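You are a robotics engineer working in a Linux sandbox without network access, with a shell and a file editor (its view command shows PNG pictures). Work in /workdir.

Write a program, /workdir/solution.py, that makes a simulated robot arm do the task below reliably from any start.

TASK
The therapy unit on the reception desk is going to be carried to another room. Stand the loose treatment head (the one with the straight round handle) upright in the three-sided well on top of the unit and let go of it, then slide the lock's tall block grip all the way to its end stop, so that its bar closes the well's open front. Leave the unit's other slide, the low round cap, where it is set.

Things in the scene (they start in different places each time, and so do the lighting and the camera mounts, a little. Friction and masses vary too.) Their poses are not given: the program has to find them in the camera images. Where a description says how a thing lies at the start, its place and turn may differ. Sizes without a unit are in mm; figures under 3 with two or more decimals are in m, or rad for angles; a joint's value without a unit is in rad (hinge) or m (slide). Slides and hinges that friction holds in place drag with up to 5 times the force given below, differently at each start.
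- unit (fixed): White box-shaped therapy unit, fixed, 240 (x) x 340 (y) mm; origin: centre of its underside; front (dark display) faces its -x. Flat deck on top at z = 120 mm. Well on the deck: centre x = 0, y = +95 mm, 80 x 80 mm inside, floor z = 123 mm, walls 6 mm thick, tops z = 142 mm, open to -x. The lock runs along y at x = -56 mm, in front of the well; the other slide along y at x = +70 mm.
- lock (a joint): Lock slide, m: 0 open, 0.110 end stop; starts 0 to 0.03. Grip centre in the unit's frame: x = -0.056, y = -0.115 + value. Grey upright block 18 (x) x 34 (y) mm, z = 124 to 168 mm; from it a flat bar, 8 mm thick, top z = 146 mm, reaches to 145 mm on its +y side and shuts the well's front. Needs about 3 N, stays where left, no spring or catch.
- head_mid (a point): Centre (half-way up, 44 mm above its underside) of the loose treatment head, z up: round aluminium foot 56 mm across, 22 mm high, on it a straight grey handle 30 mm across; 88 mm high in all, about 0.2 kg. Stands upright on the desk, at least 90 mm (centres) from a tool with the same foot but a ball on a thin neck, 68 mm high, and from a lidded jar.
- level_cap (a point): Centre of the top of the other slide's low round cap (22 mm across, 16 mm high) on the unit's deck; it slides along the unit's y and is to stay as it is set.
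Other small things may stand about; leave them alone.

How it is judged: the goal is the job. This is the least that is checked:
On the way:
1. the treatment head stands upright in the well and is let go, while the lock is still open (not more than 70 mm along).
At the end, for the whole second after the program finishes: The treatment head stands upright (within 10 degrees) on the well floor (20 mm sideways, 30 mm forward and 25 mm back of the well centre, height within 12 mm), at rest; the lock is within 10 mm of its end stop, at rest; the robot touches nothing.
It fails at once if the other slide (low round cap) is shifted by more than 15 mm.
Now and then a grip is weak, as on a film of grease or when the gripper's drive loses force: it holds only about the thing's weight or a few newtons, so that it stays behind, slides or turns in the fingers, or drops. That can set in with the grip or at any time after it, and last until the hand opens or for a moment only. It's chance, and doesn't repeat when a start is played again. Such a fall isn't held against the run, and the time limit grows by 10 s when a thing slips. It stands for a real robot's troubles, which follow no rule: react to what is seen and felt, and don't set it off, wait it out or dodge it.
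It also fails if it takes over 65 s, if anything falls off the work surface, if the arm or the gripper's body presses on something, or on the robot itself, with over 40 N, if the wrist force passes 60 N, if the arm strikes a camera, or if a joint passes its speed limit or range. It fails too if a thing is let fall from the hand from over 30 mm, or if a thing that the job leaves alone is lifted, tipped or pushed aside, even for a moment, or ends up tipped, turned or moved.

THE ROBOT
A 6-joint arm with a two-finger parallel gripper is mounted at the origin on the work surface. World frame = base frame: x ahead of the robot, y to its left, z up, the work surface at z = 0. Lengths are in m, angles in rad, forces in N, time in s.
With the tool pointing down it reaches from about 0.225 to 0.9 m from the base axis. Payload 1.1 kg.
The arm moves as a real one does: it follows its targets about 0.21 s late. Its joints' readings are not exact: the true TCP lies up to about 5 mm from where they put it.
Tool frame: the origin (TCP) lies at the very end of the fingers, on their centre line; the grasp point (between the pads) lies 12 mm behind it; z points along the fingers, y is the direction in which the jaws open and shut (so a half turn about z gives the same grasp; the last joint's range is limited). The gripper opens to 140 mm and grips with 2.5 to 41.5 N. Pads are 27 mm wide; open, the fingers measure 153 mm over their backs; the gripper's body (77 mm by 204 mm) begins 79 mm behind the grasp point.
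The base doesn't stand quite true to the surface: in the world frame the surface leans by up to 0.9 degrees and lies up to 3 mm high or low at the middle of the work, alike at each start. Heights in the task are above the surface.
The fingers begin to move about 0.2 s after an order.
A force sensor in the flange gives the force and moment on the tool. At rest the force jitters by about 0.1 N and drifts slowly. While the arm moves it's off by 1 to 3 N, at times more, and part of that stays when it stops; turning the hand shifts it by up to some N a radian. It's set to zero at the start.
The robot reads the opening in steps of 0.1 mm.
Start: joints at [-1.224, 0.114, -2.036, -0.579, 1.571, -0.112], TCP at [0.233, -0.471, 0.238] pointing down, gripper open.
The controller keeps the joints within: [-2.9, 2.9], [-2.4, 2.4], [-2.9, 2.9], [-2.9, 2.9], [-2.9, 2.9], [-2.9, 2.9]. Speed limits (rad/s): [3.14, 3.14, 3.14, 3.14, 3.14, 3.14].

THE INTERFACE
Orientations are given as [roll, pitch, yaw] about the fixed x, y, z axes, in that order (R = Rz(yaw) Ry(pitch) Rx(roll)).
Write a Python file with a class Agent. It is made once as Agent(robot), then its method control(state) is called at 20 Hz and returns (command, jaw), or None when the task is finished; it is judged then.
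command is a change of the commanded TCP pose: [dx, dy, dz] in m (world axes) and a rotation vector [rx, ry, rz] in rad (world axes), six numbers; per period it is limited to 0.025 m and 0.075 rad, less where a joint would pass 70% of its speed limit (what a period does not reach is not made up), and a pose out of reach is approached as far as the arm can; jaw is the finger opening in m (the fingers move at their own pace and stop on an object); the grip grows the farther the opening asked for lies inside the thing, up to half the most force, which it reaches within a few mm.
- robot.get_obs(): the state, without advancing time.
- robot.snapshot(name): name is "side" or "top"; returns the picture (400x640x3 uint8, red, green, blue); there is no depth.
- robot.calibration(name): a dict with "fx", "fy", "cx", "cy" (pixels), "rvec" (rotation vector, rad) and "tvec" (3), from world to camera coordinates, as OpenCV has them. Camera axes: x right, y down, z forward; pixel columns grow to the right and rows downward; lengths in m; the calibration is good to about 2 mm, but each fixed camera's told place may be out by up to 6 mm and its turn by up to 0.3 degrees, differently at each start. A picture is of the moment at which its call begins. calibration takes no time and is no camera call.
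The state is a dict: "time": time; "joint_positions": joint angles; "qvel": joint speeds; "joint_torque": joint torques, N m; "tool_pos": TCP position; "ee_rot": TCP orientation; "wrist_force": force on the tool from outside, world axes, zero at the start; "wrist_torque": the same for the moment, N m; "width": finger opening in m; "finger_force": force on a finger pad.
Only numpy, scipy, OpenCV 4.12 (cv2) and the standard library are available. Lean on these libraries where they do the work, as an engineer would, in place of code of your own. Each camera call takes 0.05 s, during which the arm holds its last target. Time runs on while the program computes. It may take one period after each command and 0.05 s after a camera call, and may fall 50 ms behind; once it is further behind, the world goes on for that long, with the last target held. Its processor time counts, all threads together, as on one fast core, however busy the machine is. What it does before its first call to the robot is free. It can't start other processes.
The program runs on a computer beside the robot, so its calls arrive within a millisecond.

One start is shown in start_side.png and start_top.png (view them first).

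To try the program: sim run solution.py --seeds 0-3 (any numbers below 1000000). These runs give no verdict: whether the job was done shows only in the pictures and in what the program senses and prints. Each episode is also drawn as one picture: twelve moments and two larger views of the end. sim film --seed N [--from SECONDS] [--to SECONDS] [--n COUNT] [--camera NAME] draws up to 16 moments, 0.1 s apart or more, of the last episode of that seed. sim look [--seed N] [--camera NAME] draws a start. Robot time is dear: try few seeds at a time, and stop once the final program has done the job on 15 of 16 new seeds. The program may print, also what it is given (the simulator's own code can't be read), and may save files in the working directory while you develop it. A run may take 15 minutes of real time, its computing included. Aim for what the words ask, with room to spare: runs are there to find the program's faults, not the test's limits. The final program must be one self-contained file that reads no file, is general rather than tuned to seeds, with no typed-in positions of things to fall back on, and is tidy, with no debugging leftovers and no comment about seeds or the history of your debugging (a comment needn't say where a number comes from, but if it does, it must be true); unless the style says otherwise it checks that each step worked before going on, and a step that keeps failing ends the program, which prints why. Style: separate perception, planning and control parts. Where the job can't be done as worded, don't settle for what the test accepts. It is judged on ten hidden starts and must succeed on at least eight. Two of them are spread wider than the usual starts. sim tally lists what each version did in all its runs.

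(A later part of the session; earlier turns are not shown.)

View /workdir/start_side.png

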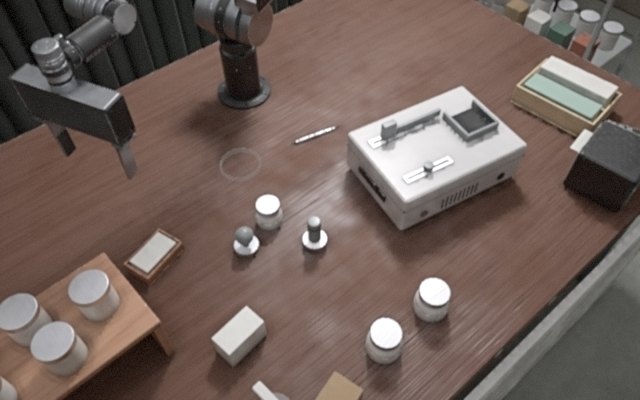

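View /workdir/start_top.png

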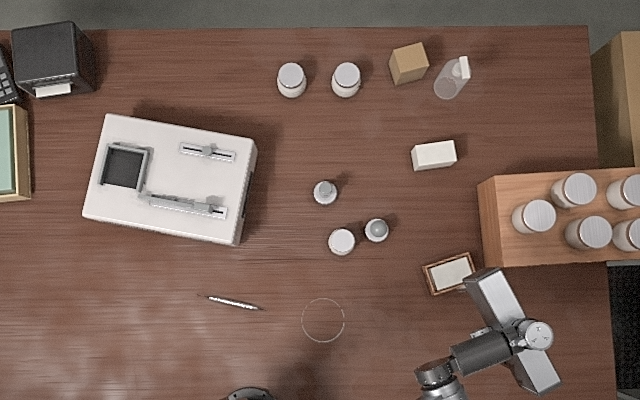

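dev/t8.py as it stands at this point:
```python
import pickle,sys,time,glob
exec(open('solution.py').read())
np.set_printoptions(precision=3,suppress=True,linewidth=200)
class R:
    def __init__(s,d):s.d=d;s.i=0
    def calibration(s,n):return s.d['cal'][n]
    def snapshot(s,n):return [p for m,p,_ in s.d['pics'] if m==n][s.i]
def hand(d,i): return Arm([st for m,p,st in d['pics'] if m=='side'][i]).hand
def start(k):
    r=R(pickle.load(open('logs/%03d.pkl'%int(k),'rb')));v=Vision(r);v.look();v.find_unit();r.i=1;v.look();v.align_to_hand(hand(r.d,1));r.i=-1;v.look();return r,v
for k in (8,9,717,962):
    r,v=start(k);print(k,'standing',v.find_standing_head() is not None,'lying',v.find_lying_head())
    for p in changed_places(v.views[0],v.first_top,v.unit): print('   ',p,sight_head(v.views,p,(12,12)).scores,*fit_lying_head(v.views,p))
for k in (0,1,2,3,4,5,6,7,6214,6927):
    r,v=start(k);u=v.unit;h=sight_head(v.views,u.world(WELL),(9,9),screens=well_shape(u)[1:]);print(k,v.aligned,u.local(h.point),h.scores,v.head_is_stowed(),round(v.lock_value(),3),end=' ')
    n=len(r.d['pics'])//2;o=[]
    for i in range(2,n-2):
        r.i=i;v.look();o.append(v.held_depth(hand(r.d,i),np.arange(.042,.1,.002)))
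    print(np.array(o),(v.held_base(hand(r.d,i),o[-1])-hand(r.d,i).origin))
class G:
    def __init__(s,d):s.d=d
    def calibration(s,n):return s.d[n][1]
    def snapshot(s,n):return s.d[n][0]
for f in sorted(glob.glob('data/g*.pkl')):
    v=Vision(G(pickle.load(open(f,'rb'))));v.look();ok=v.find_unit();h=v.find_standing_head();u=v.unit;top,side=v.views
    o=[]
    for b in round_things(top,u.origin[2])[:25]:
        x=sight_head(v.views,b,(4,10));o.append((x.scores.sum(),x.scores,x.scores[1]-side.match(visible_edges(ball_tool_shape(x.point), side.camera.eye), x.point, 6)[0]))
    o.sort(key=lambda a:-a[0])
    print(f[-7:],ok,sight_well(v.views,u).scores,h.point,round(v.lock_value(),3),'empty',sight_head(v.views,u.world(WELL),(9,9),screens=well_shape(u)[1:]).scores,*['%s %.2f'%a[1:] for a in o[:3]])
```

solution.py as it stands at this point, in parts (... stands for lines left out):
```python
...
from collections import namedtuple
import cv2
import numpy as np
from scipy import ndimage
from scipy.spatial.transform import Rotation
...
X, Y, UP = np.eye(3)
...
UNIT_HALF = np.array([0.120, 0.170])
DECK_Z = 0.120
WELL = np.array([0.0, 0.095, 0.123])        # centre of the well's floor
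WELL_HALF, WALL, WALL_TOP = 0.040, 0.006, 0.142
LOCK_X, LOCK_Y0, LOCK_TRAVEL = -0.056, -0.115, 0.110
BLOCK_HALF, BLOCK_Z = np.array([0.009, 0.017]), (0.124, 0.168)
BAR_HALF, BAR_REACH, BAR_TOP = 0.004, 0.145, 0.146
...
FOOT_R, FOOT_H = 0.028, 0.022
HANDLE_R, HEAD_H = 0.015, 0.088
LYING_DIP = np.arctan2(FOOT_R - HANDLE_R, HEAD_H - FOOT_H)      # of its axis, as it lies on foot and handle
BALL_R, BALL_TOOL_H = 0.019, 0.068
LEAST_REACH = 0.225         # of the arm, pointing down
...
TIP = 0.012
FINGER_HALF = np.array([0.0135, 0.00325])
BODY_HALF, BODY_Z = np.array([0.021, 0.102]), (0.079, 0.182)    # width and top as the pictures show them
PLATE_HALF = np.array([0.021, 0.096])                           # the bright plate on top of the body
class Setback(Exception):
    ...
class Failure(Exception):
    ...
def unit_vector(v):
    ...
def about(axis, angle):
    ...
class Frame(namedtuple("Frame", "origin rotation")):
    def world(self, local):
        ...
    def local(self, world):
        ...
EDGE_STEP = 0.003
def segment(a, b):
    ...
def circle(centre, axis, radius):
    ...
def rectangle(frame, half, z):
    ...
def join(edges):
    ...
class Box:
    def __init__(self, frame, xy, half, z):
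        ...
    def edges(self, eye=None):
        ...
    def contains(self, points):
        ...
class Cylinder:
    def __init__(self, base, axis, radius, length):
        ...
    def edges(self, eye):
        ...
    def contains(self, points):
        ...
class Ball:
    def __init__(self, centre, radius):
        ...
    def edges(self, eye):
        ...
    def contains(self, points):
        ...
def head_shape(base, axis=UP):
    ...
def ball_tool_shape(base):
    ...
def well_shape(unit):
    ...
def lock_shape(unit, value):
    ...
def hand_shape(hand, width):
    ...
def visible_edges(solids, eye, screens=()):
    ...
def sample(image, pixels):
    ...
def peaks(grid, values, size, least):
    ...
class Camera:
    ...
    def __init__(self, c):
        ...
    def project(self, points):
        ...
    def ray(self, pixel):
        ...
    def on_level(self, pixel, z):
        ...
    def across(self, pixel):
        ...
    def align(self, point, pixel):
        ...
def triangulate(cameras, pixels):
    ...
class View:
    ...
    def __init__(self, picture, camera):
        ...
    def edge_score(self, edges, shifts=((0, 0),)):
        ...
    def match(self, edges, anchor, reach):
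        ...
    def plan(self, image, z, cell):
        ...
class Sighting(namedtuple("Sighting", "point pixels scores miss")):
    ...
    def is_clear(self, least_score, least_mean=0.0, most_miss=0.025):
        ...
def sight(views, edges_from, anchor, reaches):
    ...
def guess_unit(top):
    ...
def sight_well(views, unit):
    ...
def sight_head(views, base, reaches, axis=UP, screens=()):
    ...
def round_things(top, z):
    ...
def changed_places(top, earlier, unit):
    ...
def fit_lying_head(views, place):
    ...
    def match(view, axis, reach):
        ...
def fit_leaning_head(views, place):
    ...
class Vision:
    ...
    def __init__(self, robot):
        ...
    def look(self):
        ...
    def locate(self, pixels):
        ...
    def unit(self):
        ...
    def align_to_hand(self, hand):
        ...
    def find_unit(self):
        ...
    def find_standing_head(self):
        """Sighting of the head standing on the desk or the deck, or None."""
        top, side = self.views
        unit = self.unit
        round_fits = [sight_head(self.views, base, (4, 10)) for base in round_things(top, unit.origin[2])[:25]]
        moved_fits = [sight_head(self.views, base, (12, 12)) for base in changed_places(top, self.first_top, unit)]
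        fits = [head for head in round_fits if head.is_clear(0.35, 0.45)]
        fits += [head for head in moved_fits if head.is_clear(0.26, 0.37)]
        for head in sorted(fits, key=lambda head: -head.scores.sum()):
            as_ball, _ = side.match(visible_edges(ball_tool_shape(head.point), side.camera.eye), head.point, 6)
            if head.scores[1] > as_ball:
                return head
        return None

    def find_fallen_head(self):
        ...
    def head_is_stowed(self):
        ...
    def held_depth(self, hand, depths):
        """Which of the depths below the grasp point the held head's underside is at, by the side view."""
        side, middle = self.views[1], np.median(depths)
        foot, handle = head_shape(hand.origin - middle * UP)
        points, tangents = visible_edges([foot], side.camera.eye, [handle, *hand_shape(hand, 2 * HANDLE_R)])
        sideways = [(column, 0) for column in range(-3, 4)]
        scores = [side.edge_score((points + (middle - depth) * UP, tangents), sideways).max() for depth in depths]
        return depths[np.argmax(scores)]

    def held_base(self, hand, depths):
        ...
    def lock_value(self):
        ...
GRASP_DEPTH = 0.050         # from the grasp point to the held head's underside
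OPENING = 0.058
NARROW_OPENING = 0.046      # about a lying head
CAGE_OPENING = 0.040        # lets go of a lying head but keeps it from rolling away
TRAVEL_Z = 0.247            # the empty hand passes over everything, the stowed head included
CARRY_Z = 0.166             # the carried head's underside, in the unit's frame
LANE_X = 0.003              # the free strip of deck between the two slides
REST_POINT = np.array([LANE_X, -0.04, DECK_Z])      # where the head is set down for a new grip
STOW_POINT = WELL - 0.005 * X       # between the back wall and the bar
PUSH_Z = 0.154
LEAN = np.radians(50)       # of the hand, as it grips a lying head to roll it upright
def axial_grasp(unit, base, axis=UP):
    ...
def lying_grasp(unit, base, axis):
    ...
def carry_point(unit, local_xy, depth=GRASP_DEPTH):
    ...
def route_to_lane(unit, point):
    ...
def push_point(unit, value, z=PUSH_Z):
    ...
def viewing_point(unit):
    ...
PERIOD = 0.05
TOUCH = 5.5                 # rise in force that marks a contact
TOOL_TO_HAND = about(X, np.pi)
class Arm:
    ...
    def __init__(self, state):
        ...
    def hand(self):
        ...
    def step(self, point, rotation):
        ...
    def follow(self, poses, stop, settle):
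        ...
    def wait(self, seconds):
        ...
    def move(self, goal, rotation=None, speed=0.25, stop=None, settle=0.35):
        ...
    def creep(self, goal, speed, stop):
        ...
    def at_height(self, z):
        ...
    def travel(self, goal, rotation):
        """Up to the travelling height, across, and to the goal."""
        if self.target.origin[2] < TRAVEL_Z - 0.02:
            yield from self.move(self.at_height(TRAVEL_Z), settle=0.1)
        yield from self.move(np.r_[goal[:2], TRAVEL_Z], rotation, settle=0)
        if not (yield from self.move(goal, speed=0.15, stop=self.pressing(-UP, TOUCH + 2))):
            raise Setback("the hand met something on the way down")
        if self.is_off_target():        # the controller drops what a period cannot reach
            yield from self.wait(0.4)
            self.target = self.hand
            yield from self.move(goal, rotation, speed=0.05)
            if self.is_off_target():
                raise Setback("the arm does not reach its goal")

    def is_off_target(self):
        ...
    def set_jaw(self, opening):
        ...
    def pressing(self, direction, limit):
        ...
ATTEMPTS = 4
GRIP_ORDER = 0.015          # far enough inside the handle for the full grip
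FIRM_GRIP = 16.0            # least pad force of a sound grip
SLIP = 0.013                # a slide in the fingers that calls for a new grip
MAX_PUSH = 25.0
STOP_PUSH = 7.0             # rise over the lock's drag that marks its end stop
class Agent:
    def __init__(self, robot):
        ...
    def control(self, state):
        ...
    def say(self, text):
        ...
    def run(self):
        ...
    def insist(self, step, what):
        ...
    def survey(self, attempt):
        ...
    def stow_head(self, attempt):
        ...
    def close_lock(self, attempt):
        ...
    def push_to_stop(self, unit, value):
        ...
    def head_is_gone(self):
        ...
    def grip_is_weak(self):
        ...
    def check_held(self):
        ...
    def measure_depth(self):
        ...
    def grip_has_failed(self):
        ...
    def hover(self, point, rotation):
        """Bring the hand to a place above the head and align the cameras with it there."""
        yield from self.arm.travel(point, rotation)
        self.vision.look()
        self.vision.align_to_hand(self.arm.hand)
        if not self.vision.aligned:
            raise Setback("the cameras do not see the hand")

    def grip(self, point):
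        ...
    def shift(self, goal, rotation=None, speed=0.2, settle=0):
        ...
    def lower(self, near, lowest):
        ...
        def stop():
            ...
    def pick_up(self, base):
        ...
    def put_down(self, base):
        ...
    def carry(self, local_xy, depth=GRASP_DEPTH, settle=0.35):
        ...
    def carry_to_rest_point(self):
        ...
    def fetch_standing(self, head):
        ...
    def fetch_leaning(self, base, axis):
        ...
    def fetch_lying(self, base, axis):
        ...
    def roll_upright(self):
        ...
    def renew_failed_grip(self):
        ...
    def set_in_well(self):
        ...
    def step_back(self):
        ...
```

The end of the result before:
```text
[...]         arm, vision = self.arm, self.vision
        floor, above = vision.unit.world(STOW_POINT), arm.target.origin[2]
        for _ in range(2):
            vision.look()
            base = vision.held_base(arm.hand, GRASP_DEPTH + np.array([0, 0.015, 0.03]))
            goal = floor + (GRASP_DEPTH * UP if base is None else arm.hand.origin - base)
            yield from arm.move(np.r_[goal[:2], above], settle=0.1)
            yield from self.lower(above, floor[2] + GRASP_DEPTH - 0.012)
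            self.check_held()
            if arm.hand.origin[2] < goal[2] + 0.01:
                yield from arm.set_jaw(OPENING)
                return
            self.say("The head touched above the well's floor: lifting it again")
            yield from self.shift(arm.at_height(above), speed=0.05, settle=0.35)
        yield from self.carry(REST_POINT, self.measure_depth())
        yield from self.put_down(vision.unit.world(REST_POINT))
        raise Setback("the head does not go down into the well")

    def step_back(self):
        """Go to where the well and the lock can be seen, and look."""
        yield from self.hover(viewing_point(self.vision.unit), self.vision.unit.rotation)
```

```bash
cd /workdir; cat > dev/t10.py <<'E'
exec(open('dev/t8.py').read().split('for k in (8,9')[0])
D=np.arange(.042,.1,.002)
for f in sorted(glob.glob('logs/*')):
    k=int(f[5:-4]);r,v=start(k);S=[st for m,p,st in r.d['pics'] if m=='side'];o=[]
    for i,st in enumerate(S):
        if not(.025<st['width']<.031): continue
        r.i=i;v.look();H=hand(r.d,i);side=v.views[1];m=np.median(D);foot,handle=head_shape(H.origin-m*UP)
        P,T=visible_edges([foot],side.camera.eye,[handle,*hand_shape(H,.03)])
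        s=np.array([side.edge_score((P+(m-d)*UP,T),[(c,0) for c in range(-3,4)]).max() for d in D])
        o.append('%d:%d %.2f/%.2f'%(len(P),D[s.argmax()]*1e3,s[D<=.058].max(),s[D>.063].max()))
    print(k,' | '.join(o[:6]))
# geometric worst cases
for x,y,yaw in((.65,-.45,-.3),(.65,-.4,-.35),(.6,-.35,-.3),(.68,-.3,-.35)):
    H=Frame(np.array([x,y,.076]),about(UP,yaw-np.pi/2));foot,handle=head_shape(H.origin-.07*UP);print(x,y,yaw,len(visible_edges([foot],side.camera.eye,[handle,*hand_shape(H,.03)])[0]))
E
python3 dev/t10.py
```

```text
0 77:52 0.48/0.24 | 86:50 0.51/0.20 | 91:50 0.51/0.23 | 91:48 0.60/0.32
1 87:52 0.57/0.31 | 88:50 0.60/0.28 | 90:50 0.40/0.28 | 92:52 0.45/0.36
2 83:50 0.44/0.31 | 88:48 0.47/0.28 | 90:52 0.35/0.28 | 91:52 0.54/0.32 | 91:52 0.54/0.33
3 77:52 0.49/0.23 | 88:50 0.50/0.17 | 90:50 0.49/0.28 | 91:44 0.44/0.28 | 91:44 0.44/0.28
4 74:42 0.39/0.28 | 82:52 0.49/0.27 | 90:42 0.24/0.24 | 91:44 0.54/0.33 | 91:46 0.54/0.32
5 77:54 0.48/0.37 | 78:54 0.46/0.28 | 90:54 0.48/0.21 | 91:48 0.45/0.23 | 92:48 0.57/0.36 | 92:48 0.57/0.36
6 55:54 0.60/0.40 | 66:52 0.52/0.26 | 90:54 0.42/0.26 | 92:52 0.46/0.31 | 92:52 0.45/0.31
7 53:52 0.58/0.42 | 70:52 0.49/0.27 | 91:52 0.38/0.20 | 92:44 0.47/0.28 | 92:44 0.46/0.27
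8 87:50 0.53/0.29
9 73:52 0.49/0.25
1015 88:52 0.55/0.43 | 88:54 0.56/0.36 | 91:46 0.39/0.25 | 91:46 0.38/0.24 | 91:44 0.39/0.25 | 91:44 0.38/0.22
2840 77:54 0.50/0.31 | 88:54 0.47/0.23 | 90:72 0.24/0.35 | 91:42 0.23/0.18 | 91:42 0.20/0.15 | 91:42 0.20/0.14
3746 79:50 0.54/0.25 | 90:50 0.57/0.28 | 91:46 0.61/0.31 | 91:46 0.62/0.32 | 91:52 0.58/0.34 | 91:52 0.58/0.34
3966 83:52 0.55/0.31 | 88:50 0.60/0.30 | 88:52 0.59/0.34 | 90:50 0.36/0.26 | 91:50 0.31/0.23 | 91:50 0.29/0.21
4990 88:48 0.53/0.17 | 90:48 0.46/0.26 | 91:46 0.32/0.29 | 91:46 0.42/0.30 | 91:44 0.38/0.25 | 91:46 0.39/0.27
5174 86:52 0.56/0.36 | 87:52 0.55/0.31 | 90:52 0.40/0.28 | 90:48 0.51/0.37 | 90:50 0.51/0.32 | 90:50 0.51/0.32
6110 87:54 0.51/0.36 | 90:54 0.50/0.29 | 91:46 0.41/0.24 | 91:46 0.41/0.24 | 91:46 0.49/0.30 | 91:46 0.48/0.41
6214 74:66 0.45/0.48 | 74:50 0.43/0.19 | 82:50 0.47/0.21 | 87:50 0.53/0.20 | 90:48 0.56/0.21 | 90:48 0.53/0.22
6583 88:48 0.51/0.21 | 90:48 0.52/0.24 | 90:42 0.43/0.22 | 90:42 0.45/0.24 | 90:42 0.44/0.26 | 91:42 0.41/0.28
6846 64:52 0.50/0.32 | 72:52 0.40/0.20 | 92:92 0.20/0.36 | 92:92 0.19/0.34 | 92:42 0.35/0.23 | 92:44 0.29/0.17
6927 73:54 0.49/0.25 | 79:50 0.49/0.27 | 91:50 0.46/0.33 | 91:48 0.48/0.37
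717 87:50 0.52/0.28 | 89:50 0.51/0.28 | 91:48 0.50/0.35 | 91:48 0.51/0.38
768 83:54 0.64/0.44 | 88:54 0.65/0.40 | 92:46 0.32/0.14 | 92:46 0.30/0.15 | 90:46 0.45/0.33
8054 86:50 0.52/0.22 | 87:48 0.60/0.32 | 91:46 0.43/0.29 | 91:48 0.46/0.28 | 91:48 0.48/0.28 | 91:46 0.42/0.33
8400 85:50 0.48/0.26 | 86:48 0.53/0.28 | 88:50 0.54/0.31 | 89:50 0.46/0.27 | 90:48 0.36/0.15 | 90:48 0.38/0.13
8402 78:52 0.52/0.31 | 84:52 0.60/0.32 | 90:46 0.36/0.18 | 90:46 0.35/0.16 | 90:46 0.45/0.33
926 80:52 0.57/0.33 | 90:52 0.61/0.33 | 91:48 0.27/0.10 | 91:48 0.26/0.10 | 90:48 0.23/0.10 | 90:46 0.24/0.10
931 80:50 0.57/0.34 | 90:50 0.53/0.25 | 91:42 0.36/0.18 | 91:42 0.34/0.16 | 90:46 0.29/0.20 | 90:46 0.28/0.20
962 88:52 0.48/0.22 | 88:50 0.46/0.18 | 91:50 0.46/0.22 | 89:42 0.40/0.26 | 89:42 0.42/0.28
0.65 -0.45 -0.3 32
0.65 -0.4 -0.35 26
0.6 -0.35 -0.3 40
0.68 -0.3 -0.35 48
```

```bash
cd /workdir; python3 - <<'E'
s=open('solution.py').read()
def rep(a,b):
    global s
    assert s.count(a)==1,a
    s=s.replace(a,b)
rep('''        return depths[np.argmax(scores)]
''','''        doubt = 2.0 * (depths - depths[0])      # a long slide needs clearer evidence than none
        return depths[np.argmax(scores - doubt)]
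''')
rep("< TRAVEL_Z - 0.02:","< TRAVEL_Z - 0.01:")
rep('''"""Bring the hand to a place above the head and align the cameras with it there."""''','''"""Bring the hand to a place, look, and align the cameras with the hand there."""''')
rep('''        top, side = self.views
        unit = self.unit
''','''        (top, side), unit = self.views, self.unit
''')
open('solution.py','w').write(s)
E
python3 -m pyflakes solution.py 2>/dev/null; sim run solution.py --seeds 1000-1007
```

```text
solution.py:816:9: local variable 'unit' is assigned to but never used
seed 1000: ran (35.53 s, 1.02 s of it while the program computed)
  peaks (forces smoothed over 0.04 s; joint_speed as a share of its limit): {'wrist_N': 17.03, 'joint_speed': 0.56}
  printed:
      8.1 s  The head is not held soundly: setting it down for a new grip
     34.1 s  Done: the head stands in the well and the lock is at its end stop
seed 1001: ran (31.19 s, 0.99 s of it while the program computed)
  peaks (forces smoothed over 0.04 s; joint_speed as a share of its limit): {'wrist_N': 14.97, 'joint_speed': 0.56}
  printed:
     29.8 s  Done: the head stands in the well and the lock is at its end stop
seed 1002: ran (31.02 s, 0.97 s of it while the program computed)
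  peaks (forces smoothed over 0.04 s; joint_speed as a share of its limit): {'wrist_N': 14.05, 'joint_speed': 0.56}
  printed:
     29.6 s  Done: the head stands in the well and the lock is at its end stop
seed 1003: ran (30.73 s, 0.98 s of it while the program computed)
  peaks (forces smoothed over 0.04 s; joint_speed as a share of its limit): {'wrist_N': 12.07, 'joint_speed': 0.57}
  printed:
     29.3 s  Done: the head stands in the well and the lock is at its end stop
seed 1004: ran (30.8 s, 0.85 s of it while the program computed)
  peaks (forces smoothed over 0.04 s; joint_speed as a share of its limit): {'wrist_N': 17.43, 'joint_speed': 0.58}
  printed:
     29.4 s  Done: the head stands in the well and the lock is at its end stop
seed 1005: ran (31.72 s, 0.92 s of it while the program computed)
  peaks (forces smoothed over 0.04 s; joint_speed as a share of its limit): {'wrist_N': 21.73, 'joint_speed': 0.57}
  printed:
     30.3 s  Done: the head stands in the well and the lock is at its end stop
seed 1006: ran (30.77 s, 1.02 s of it while the program computed)
  peaks (forces smoothed over 0.04 s; joint_speed as a share of its limit): {'wrist_N': 13.83, 'joint_speed': 0.56}
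  printed:
     29.4 s  Done: the head stands in the well and the lock is at its end stop
seed 1007: ran (30.58 s, 0.83 s of it while the program computed)
  peaks (forces smoothed over 0.04 s; joint_speed as a share of its limit): {'wrist_N': 20.68, 'joint_speed': 0.57}
  printed:
     29.2 s  Done: the head stands in the well and the lock is at its end stop
seed 1000 drawn, picture: /workdir/pics/film_64_1000.png
seed 1001 drawn, picture: /workdir/pics/film_64_1001.png
seed 1002 drawn, picture: /workdir/pics/film_64_1002.png
seed 1003 drawn, picture: /workdir/pics/film_64_1003.png
seed 1004 drawn, picture: /workdir/pics/film_64_1004.png
seed 1005 drawn, picture: /workdir/pics/film_64_1005.png
seed 1006 drawn, picture: /workdir/pics/film_64_1006.png
seed 1007 drawn, picture: /workdir/pics/film_64_1007.png
8 run
```

```bash
cd /workdir; sed -n 816,817p solution.py; sed -i '816s/unit, base = vision.unit, vision.locate/base = vision.locate/' solution.py; python3 -m pyflakes solution.py; sim run solution.py --seeds 2000-2015 | grep -v -e drawn -e printed; sim tally | tail -3; python3 - <<'E'
import cv2,numpy as np,glob
T=[]
for k in range(2000,2016):
    im=cv2.imread(glob.glob(f'pics/film_*_{k}.png')[0])[675:]
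    T.append(np.hstack([im[60:330,20:480],im[60:330,760:1200]]))
for j in (0,1): cv2.imwrite(f'pics/end{j}.png',np.vstack([np.hstack(T[i:i+2]) for i in range(8*j,8*j+8,2)]))
E
```

View /workdir/pics/end0.png

View /workdir/pics/end1.png

```text
        unit, base = vision.unit, vision.locate(head.pixels)
        yield from arm.move(base + (HEAD_H + TIP + 0.015) * UP, settle=0.1)
seed 2000: ran (31.13 s, 0.88 s of it while the program computed)
  peaks (forces smoothed over 0.04 s; joint_speed as a share of its limit): {'wrist_N': 21.16, 'joint_speed': 0.56}
     29.7 s  Done: the head stands in the well and the lock is at its end stop
seed 2001: ran (30.67 s, 0.92 s of it while the program computed)
  peaks (forces smoothed over 0.04 s; joint_speed as a share of its limit): {'wrist_N': 12.37, 'joint_speed': 0.56}
     29.3 s  Done: the head stands in the well and the lock is at its end stop
seed 2002: ran (30.77 s, 1.02 s of it while the program computed)
  peaks (forces smoothed over 0.04 s; joint_speed as a share of its limit): {'wrist_N': 14.86, 'joint_speed': 0.54}
     29.4 s  Done: the head stands in the well and the lock is at its end stop
seed 2003: ran (31.67 s, 1.02 s of it while the program computed)
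  peaks (forces smoothed over 0.04 s; joint_speed as a share of its limit): {'wrist_N': 20.28, 'joint_speed': 0.56}
     30.3 s  Done: the head stands in the well and the lock is at its end stop
seed 2004: ran (30.47 s, 1.02 s of it while the program computed)
  peaks (forces smoothed over 0.04 s; joint_speed as a share of its limit): {'wrist_N': 14.63, 'joint_speed': 0.56}
     29.1 s  Done: the head stands in the well and the lock is at its end stop
seed 2005: ran (31.01 s, 0.96 s of it while the program computed)
  peaks (forces smoothed over 0.04 s; joint_speed as a share of its limit): {'wrist_N': 14.82, 'joint_speed': 0.55}
     29.6 s  Done: the head stands in the well and the lock is at its end stop
seed 2006: ran (30.49 s, 0.94 s of it while the program computed)
  peaks (forces smoothed over 0.04 s; joint_speed as a share of its limit): {'wrist_N': 15.81, 'joint_speed': 0.55}
     29.1 s  Done: the head stands in the well and the lock is at its end stop
seed 2007: ran (31.25 s, 1.0 s of it while the program computed)
  peaks (forces smoothed over 0.04 s; joint_speed as a share of its limit): {'wrist_N': 14.53, 'joint_speed': 0.55}
     29.9 s  Done: the head stands in the well and the lock is at its end stop
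seed 2008: ran (31.44 s, 0.89 s of it while the program computed)
  peaks (forces smoothed over 0.04 s; joint_speed as a share of its limit): {'wrist_N': 24.53, 'joint_speed': 0.55}
     30.0 s  Done: the head stands in the well and the lock is at its end stop
seed 2009: ran (30.83 s, 0.88 s of it while the program computed)
  peaks (forces smoothed over 0.04 s; joint_speed as a share of its limit): {'wrist_N': 18.9, 'joint_speed': 0.57}
     29.4 s  Done: the head stands in the well and the lock is at its end stop
seed 2010: ran (30.17 s, 0.88 s of it while the program computed)
  peaks (forces smoothed over 0.04 s; joint_speed as a share of its limit): {'wrist_N': 16.1, 'joint_speed': 0.57}
     28.8 s  Done: the head stands in the well and the lock is at its end stop
seed 2011: ran (31.0 s, 0.9 s of it while the program computed)
  peaks (forces smoothed over 0.04 s; joint_speed as a share of its limit): {'wrist_N': 13.44, 'joint_speed': 0.56}
     29.6 s  Done: the head stands in the well and the lock is at its end stop
seed 2012: ran (30.27 s, 0.87 s of it while the program computed)
  peaks (forces smoothed over 0.04 s; joint_speed as a share of its limit): {'wrist_N': 17.26, 'joint_speed': 0.57}
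     28.9 s  Done: the head stands in the well and the lock is at its end stop
seed 2013: ran (30.93 s, 0.83 s of it while the program computed)
  peaks (forces smoothed over 0.04 s; joint_speed as a share of its limit): {'wrist_N': 23.41, 'joint_speed': 0.56}
     29.5 s  Done: the head stands in the well and the lock is at its end stop
seed 2014: ran (30.69 s, 0.79 s of it while the program computed)
  peaks (forces smoothed over 0.04 s; joint_speed as a share of its limit): {'wrist_N': 14.07, 'joint_speed': 0.55}
     29.3 s  Done: the head stands in the well and the lock is at its end stop
seed 2015: ran (31.41 s, 0.86 s of it while the program computed)
  peaks (forces smoothed over 0.04 s; joint_speed as a share of its limit): {'wrist_N': 19.71, 'joint_speed': 0.56}
     30.0 s  Done: the head stands in the well and the lock is at its end stop
16 run
version 7, dev/aim.py: 1 runs, on seeds 38; peak wrist force 16 N, highest fall 0 mm, largest shift of a thing to be left alone 0 mm
version 8, solution.py: 8 runs, on seeds 1000-1007; peak wrist force 22 N, highest fall 0 mm, largest shift of a thing to be left alone 0 mm
version 9, solution.py as it stands: 16 runs, on seeds 2000-2015; peak wrist force 24 N, highest fall 0 mm, largest shift of a thing to be left alone 0 mm
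```

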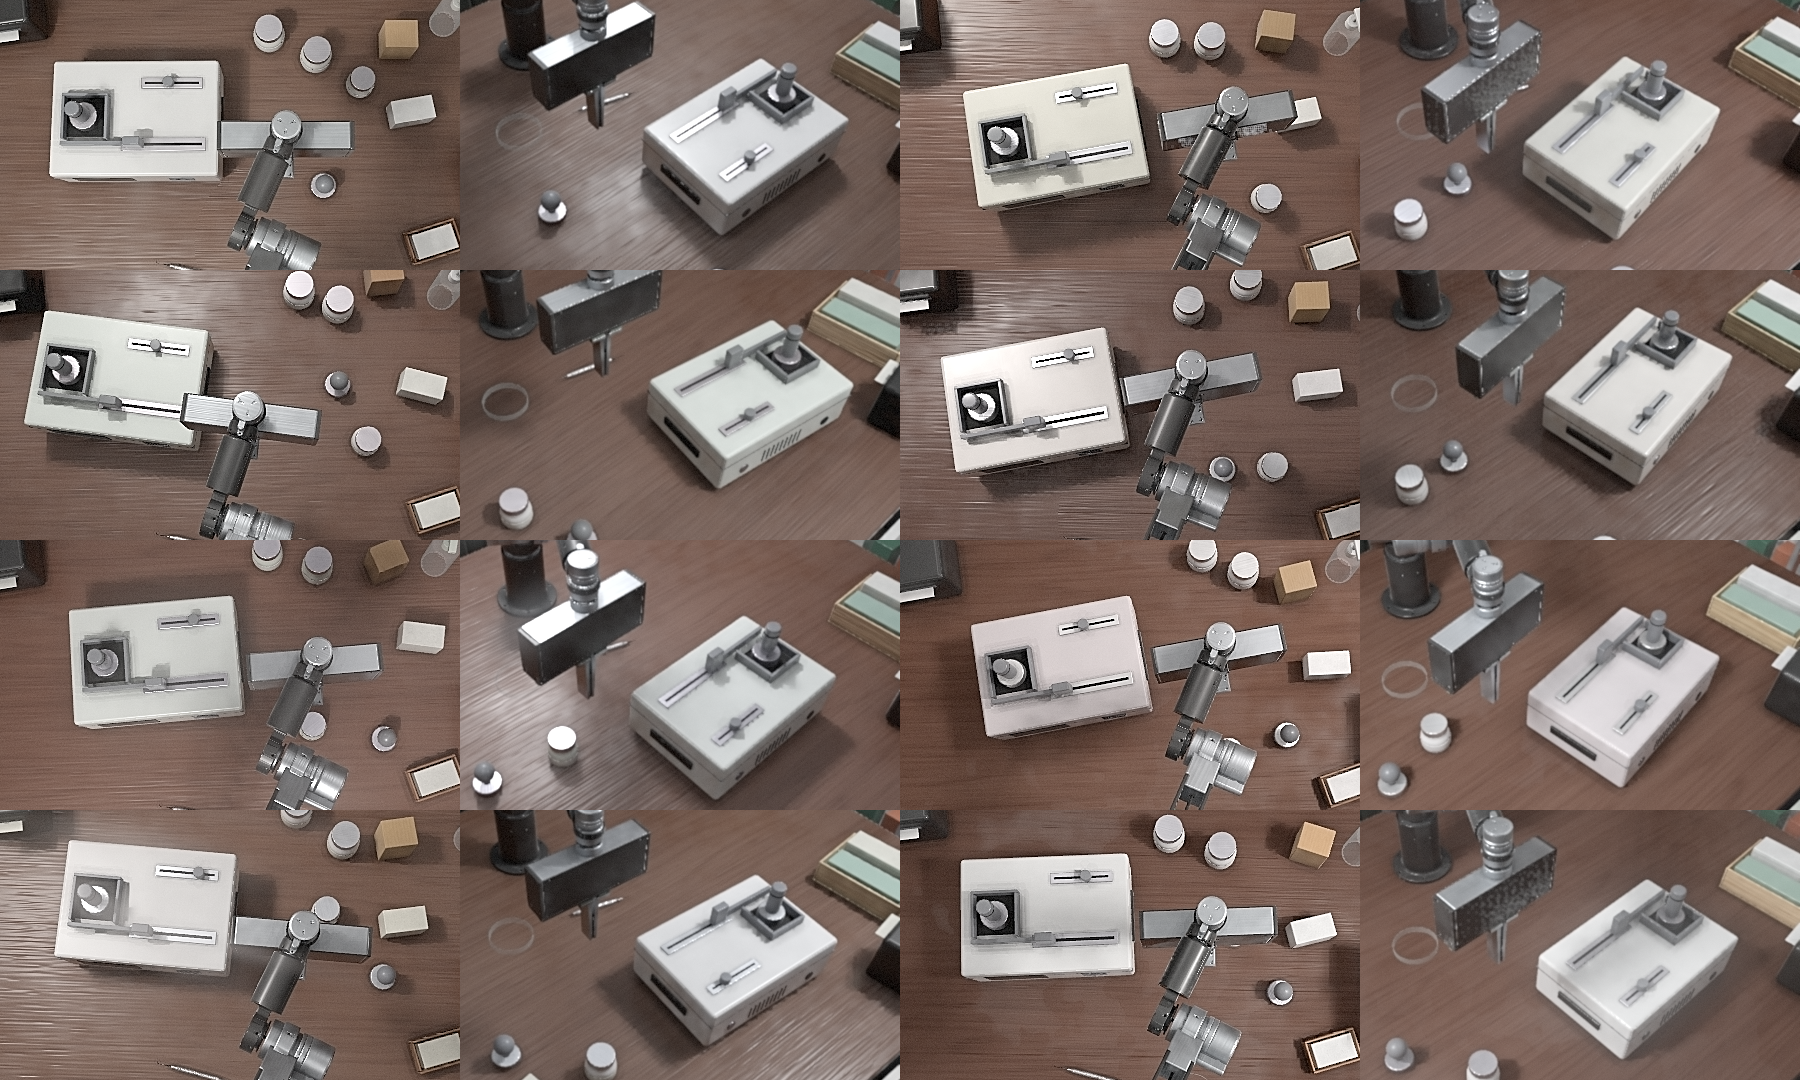

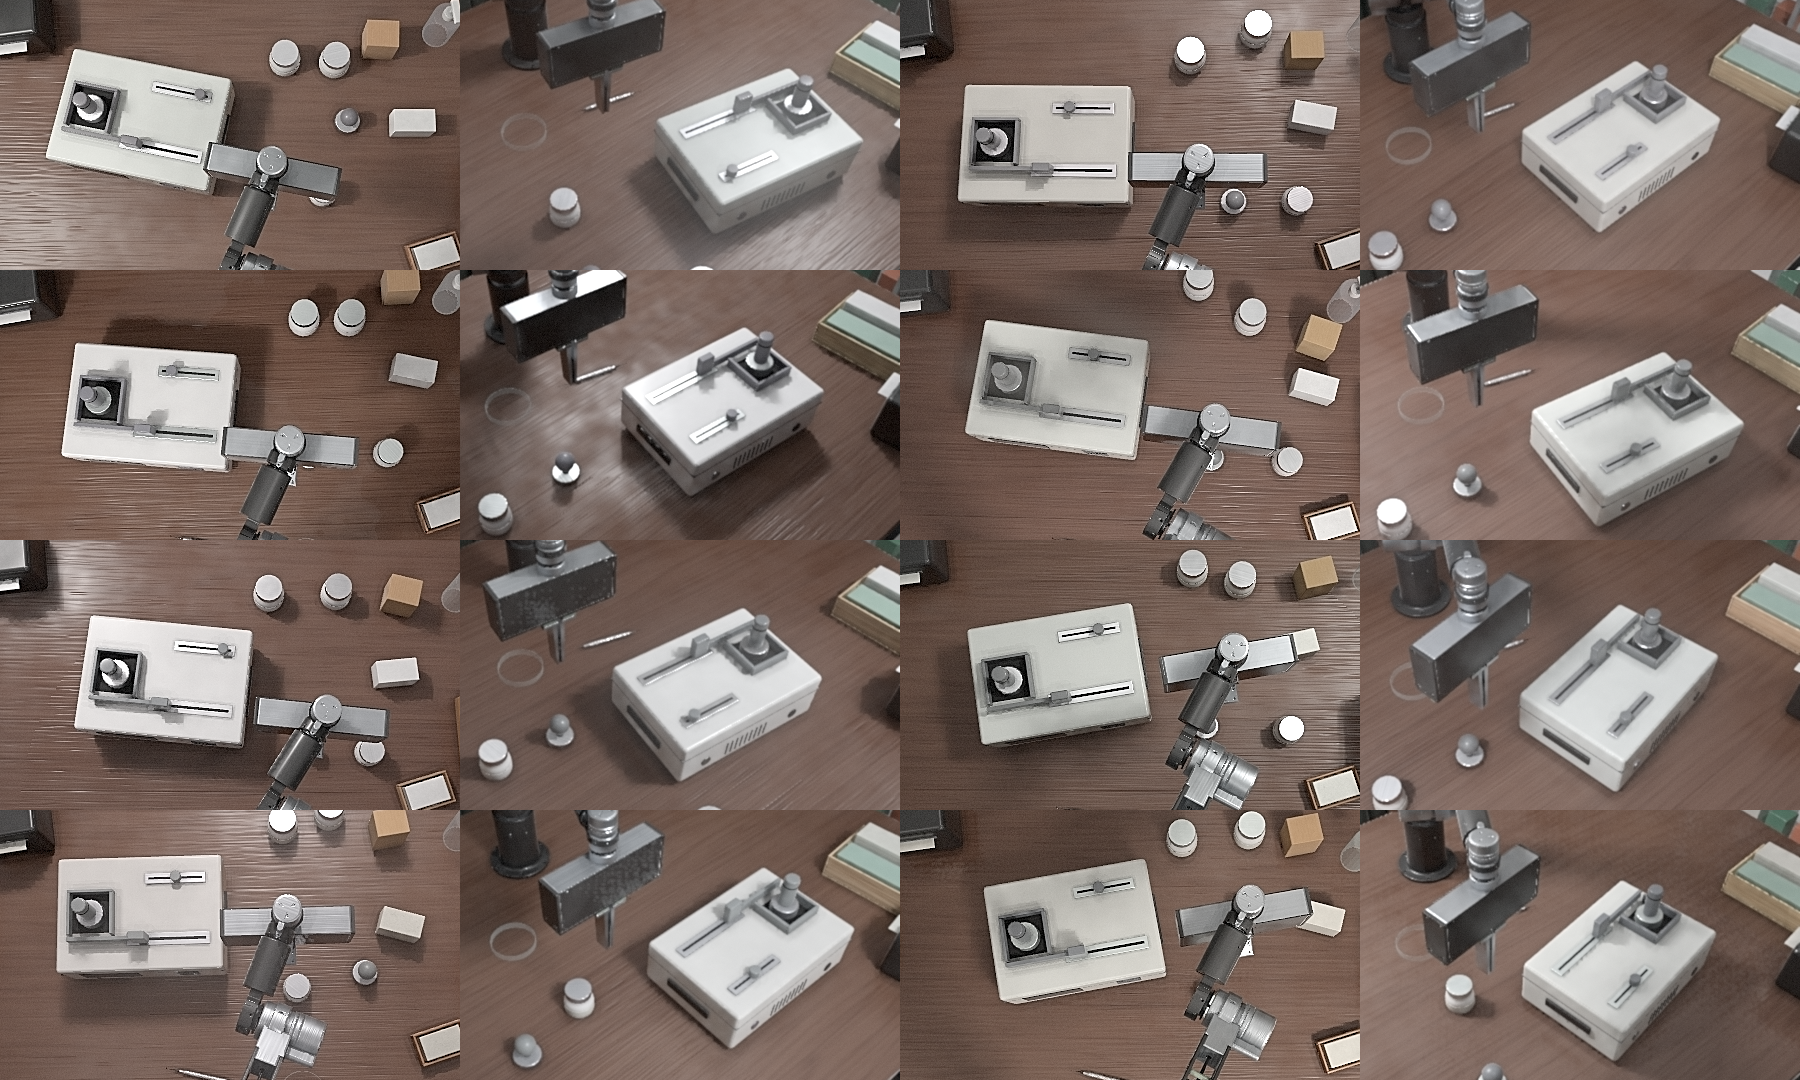

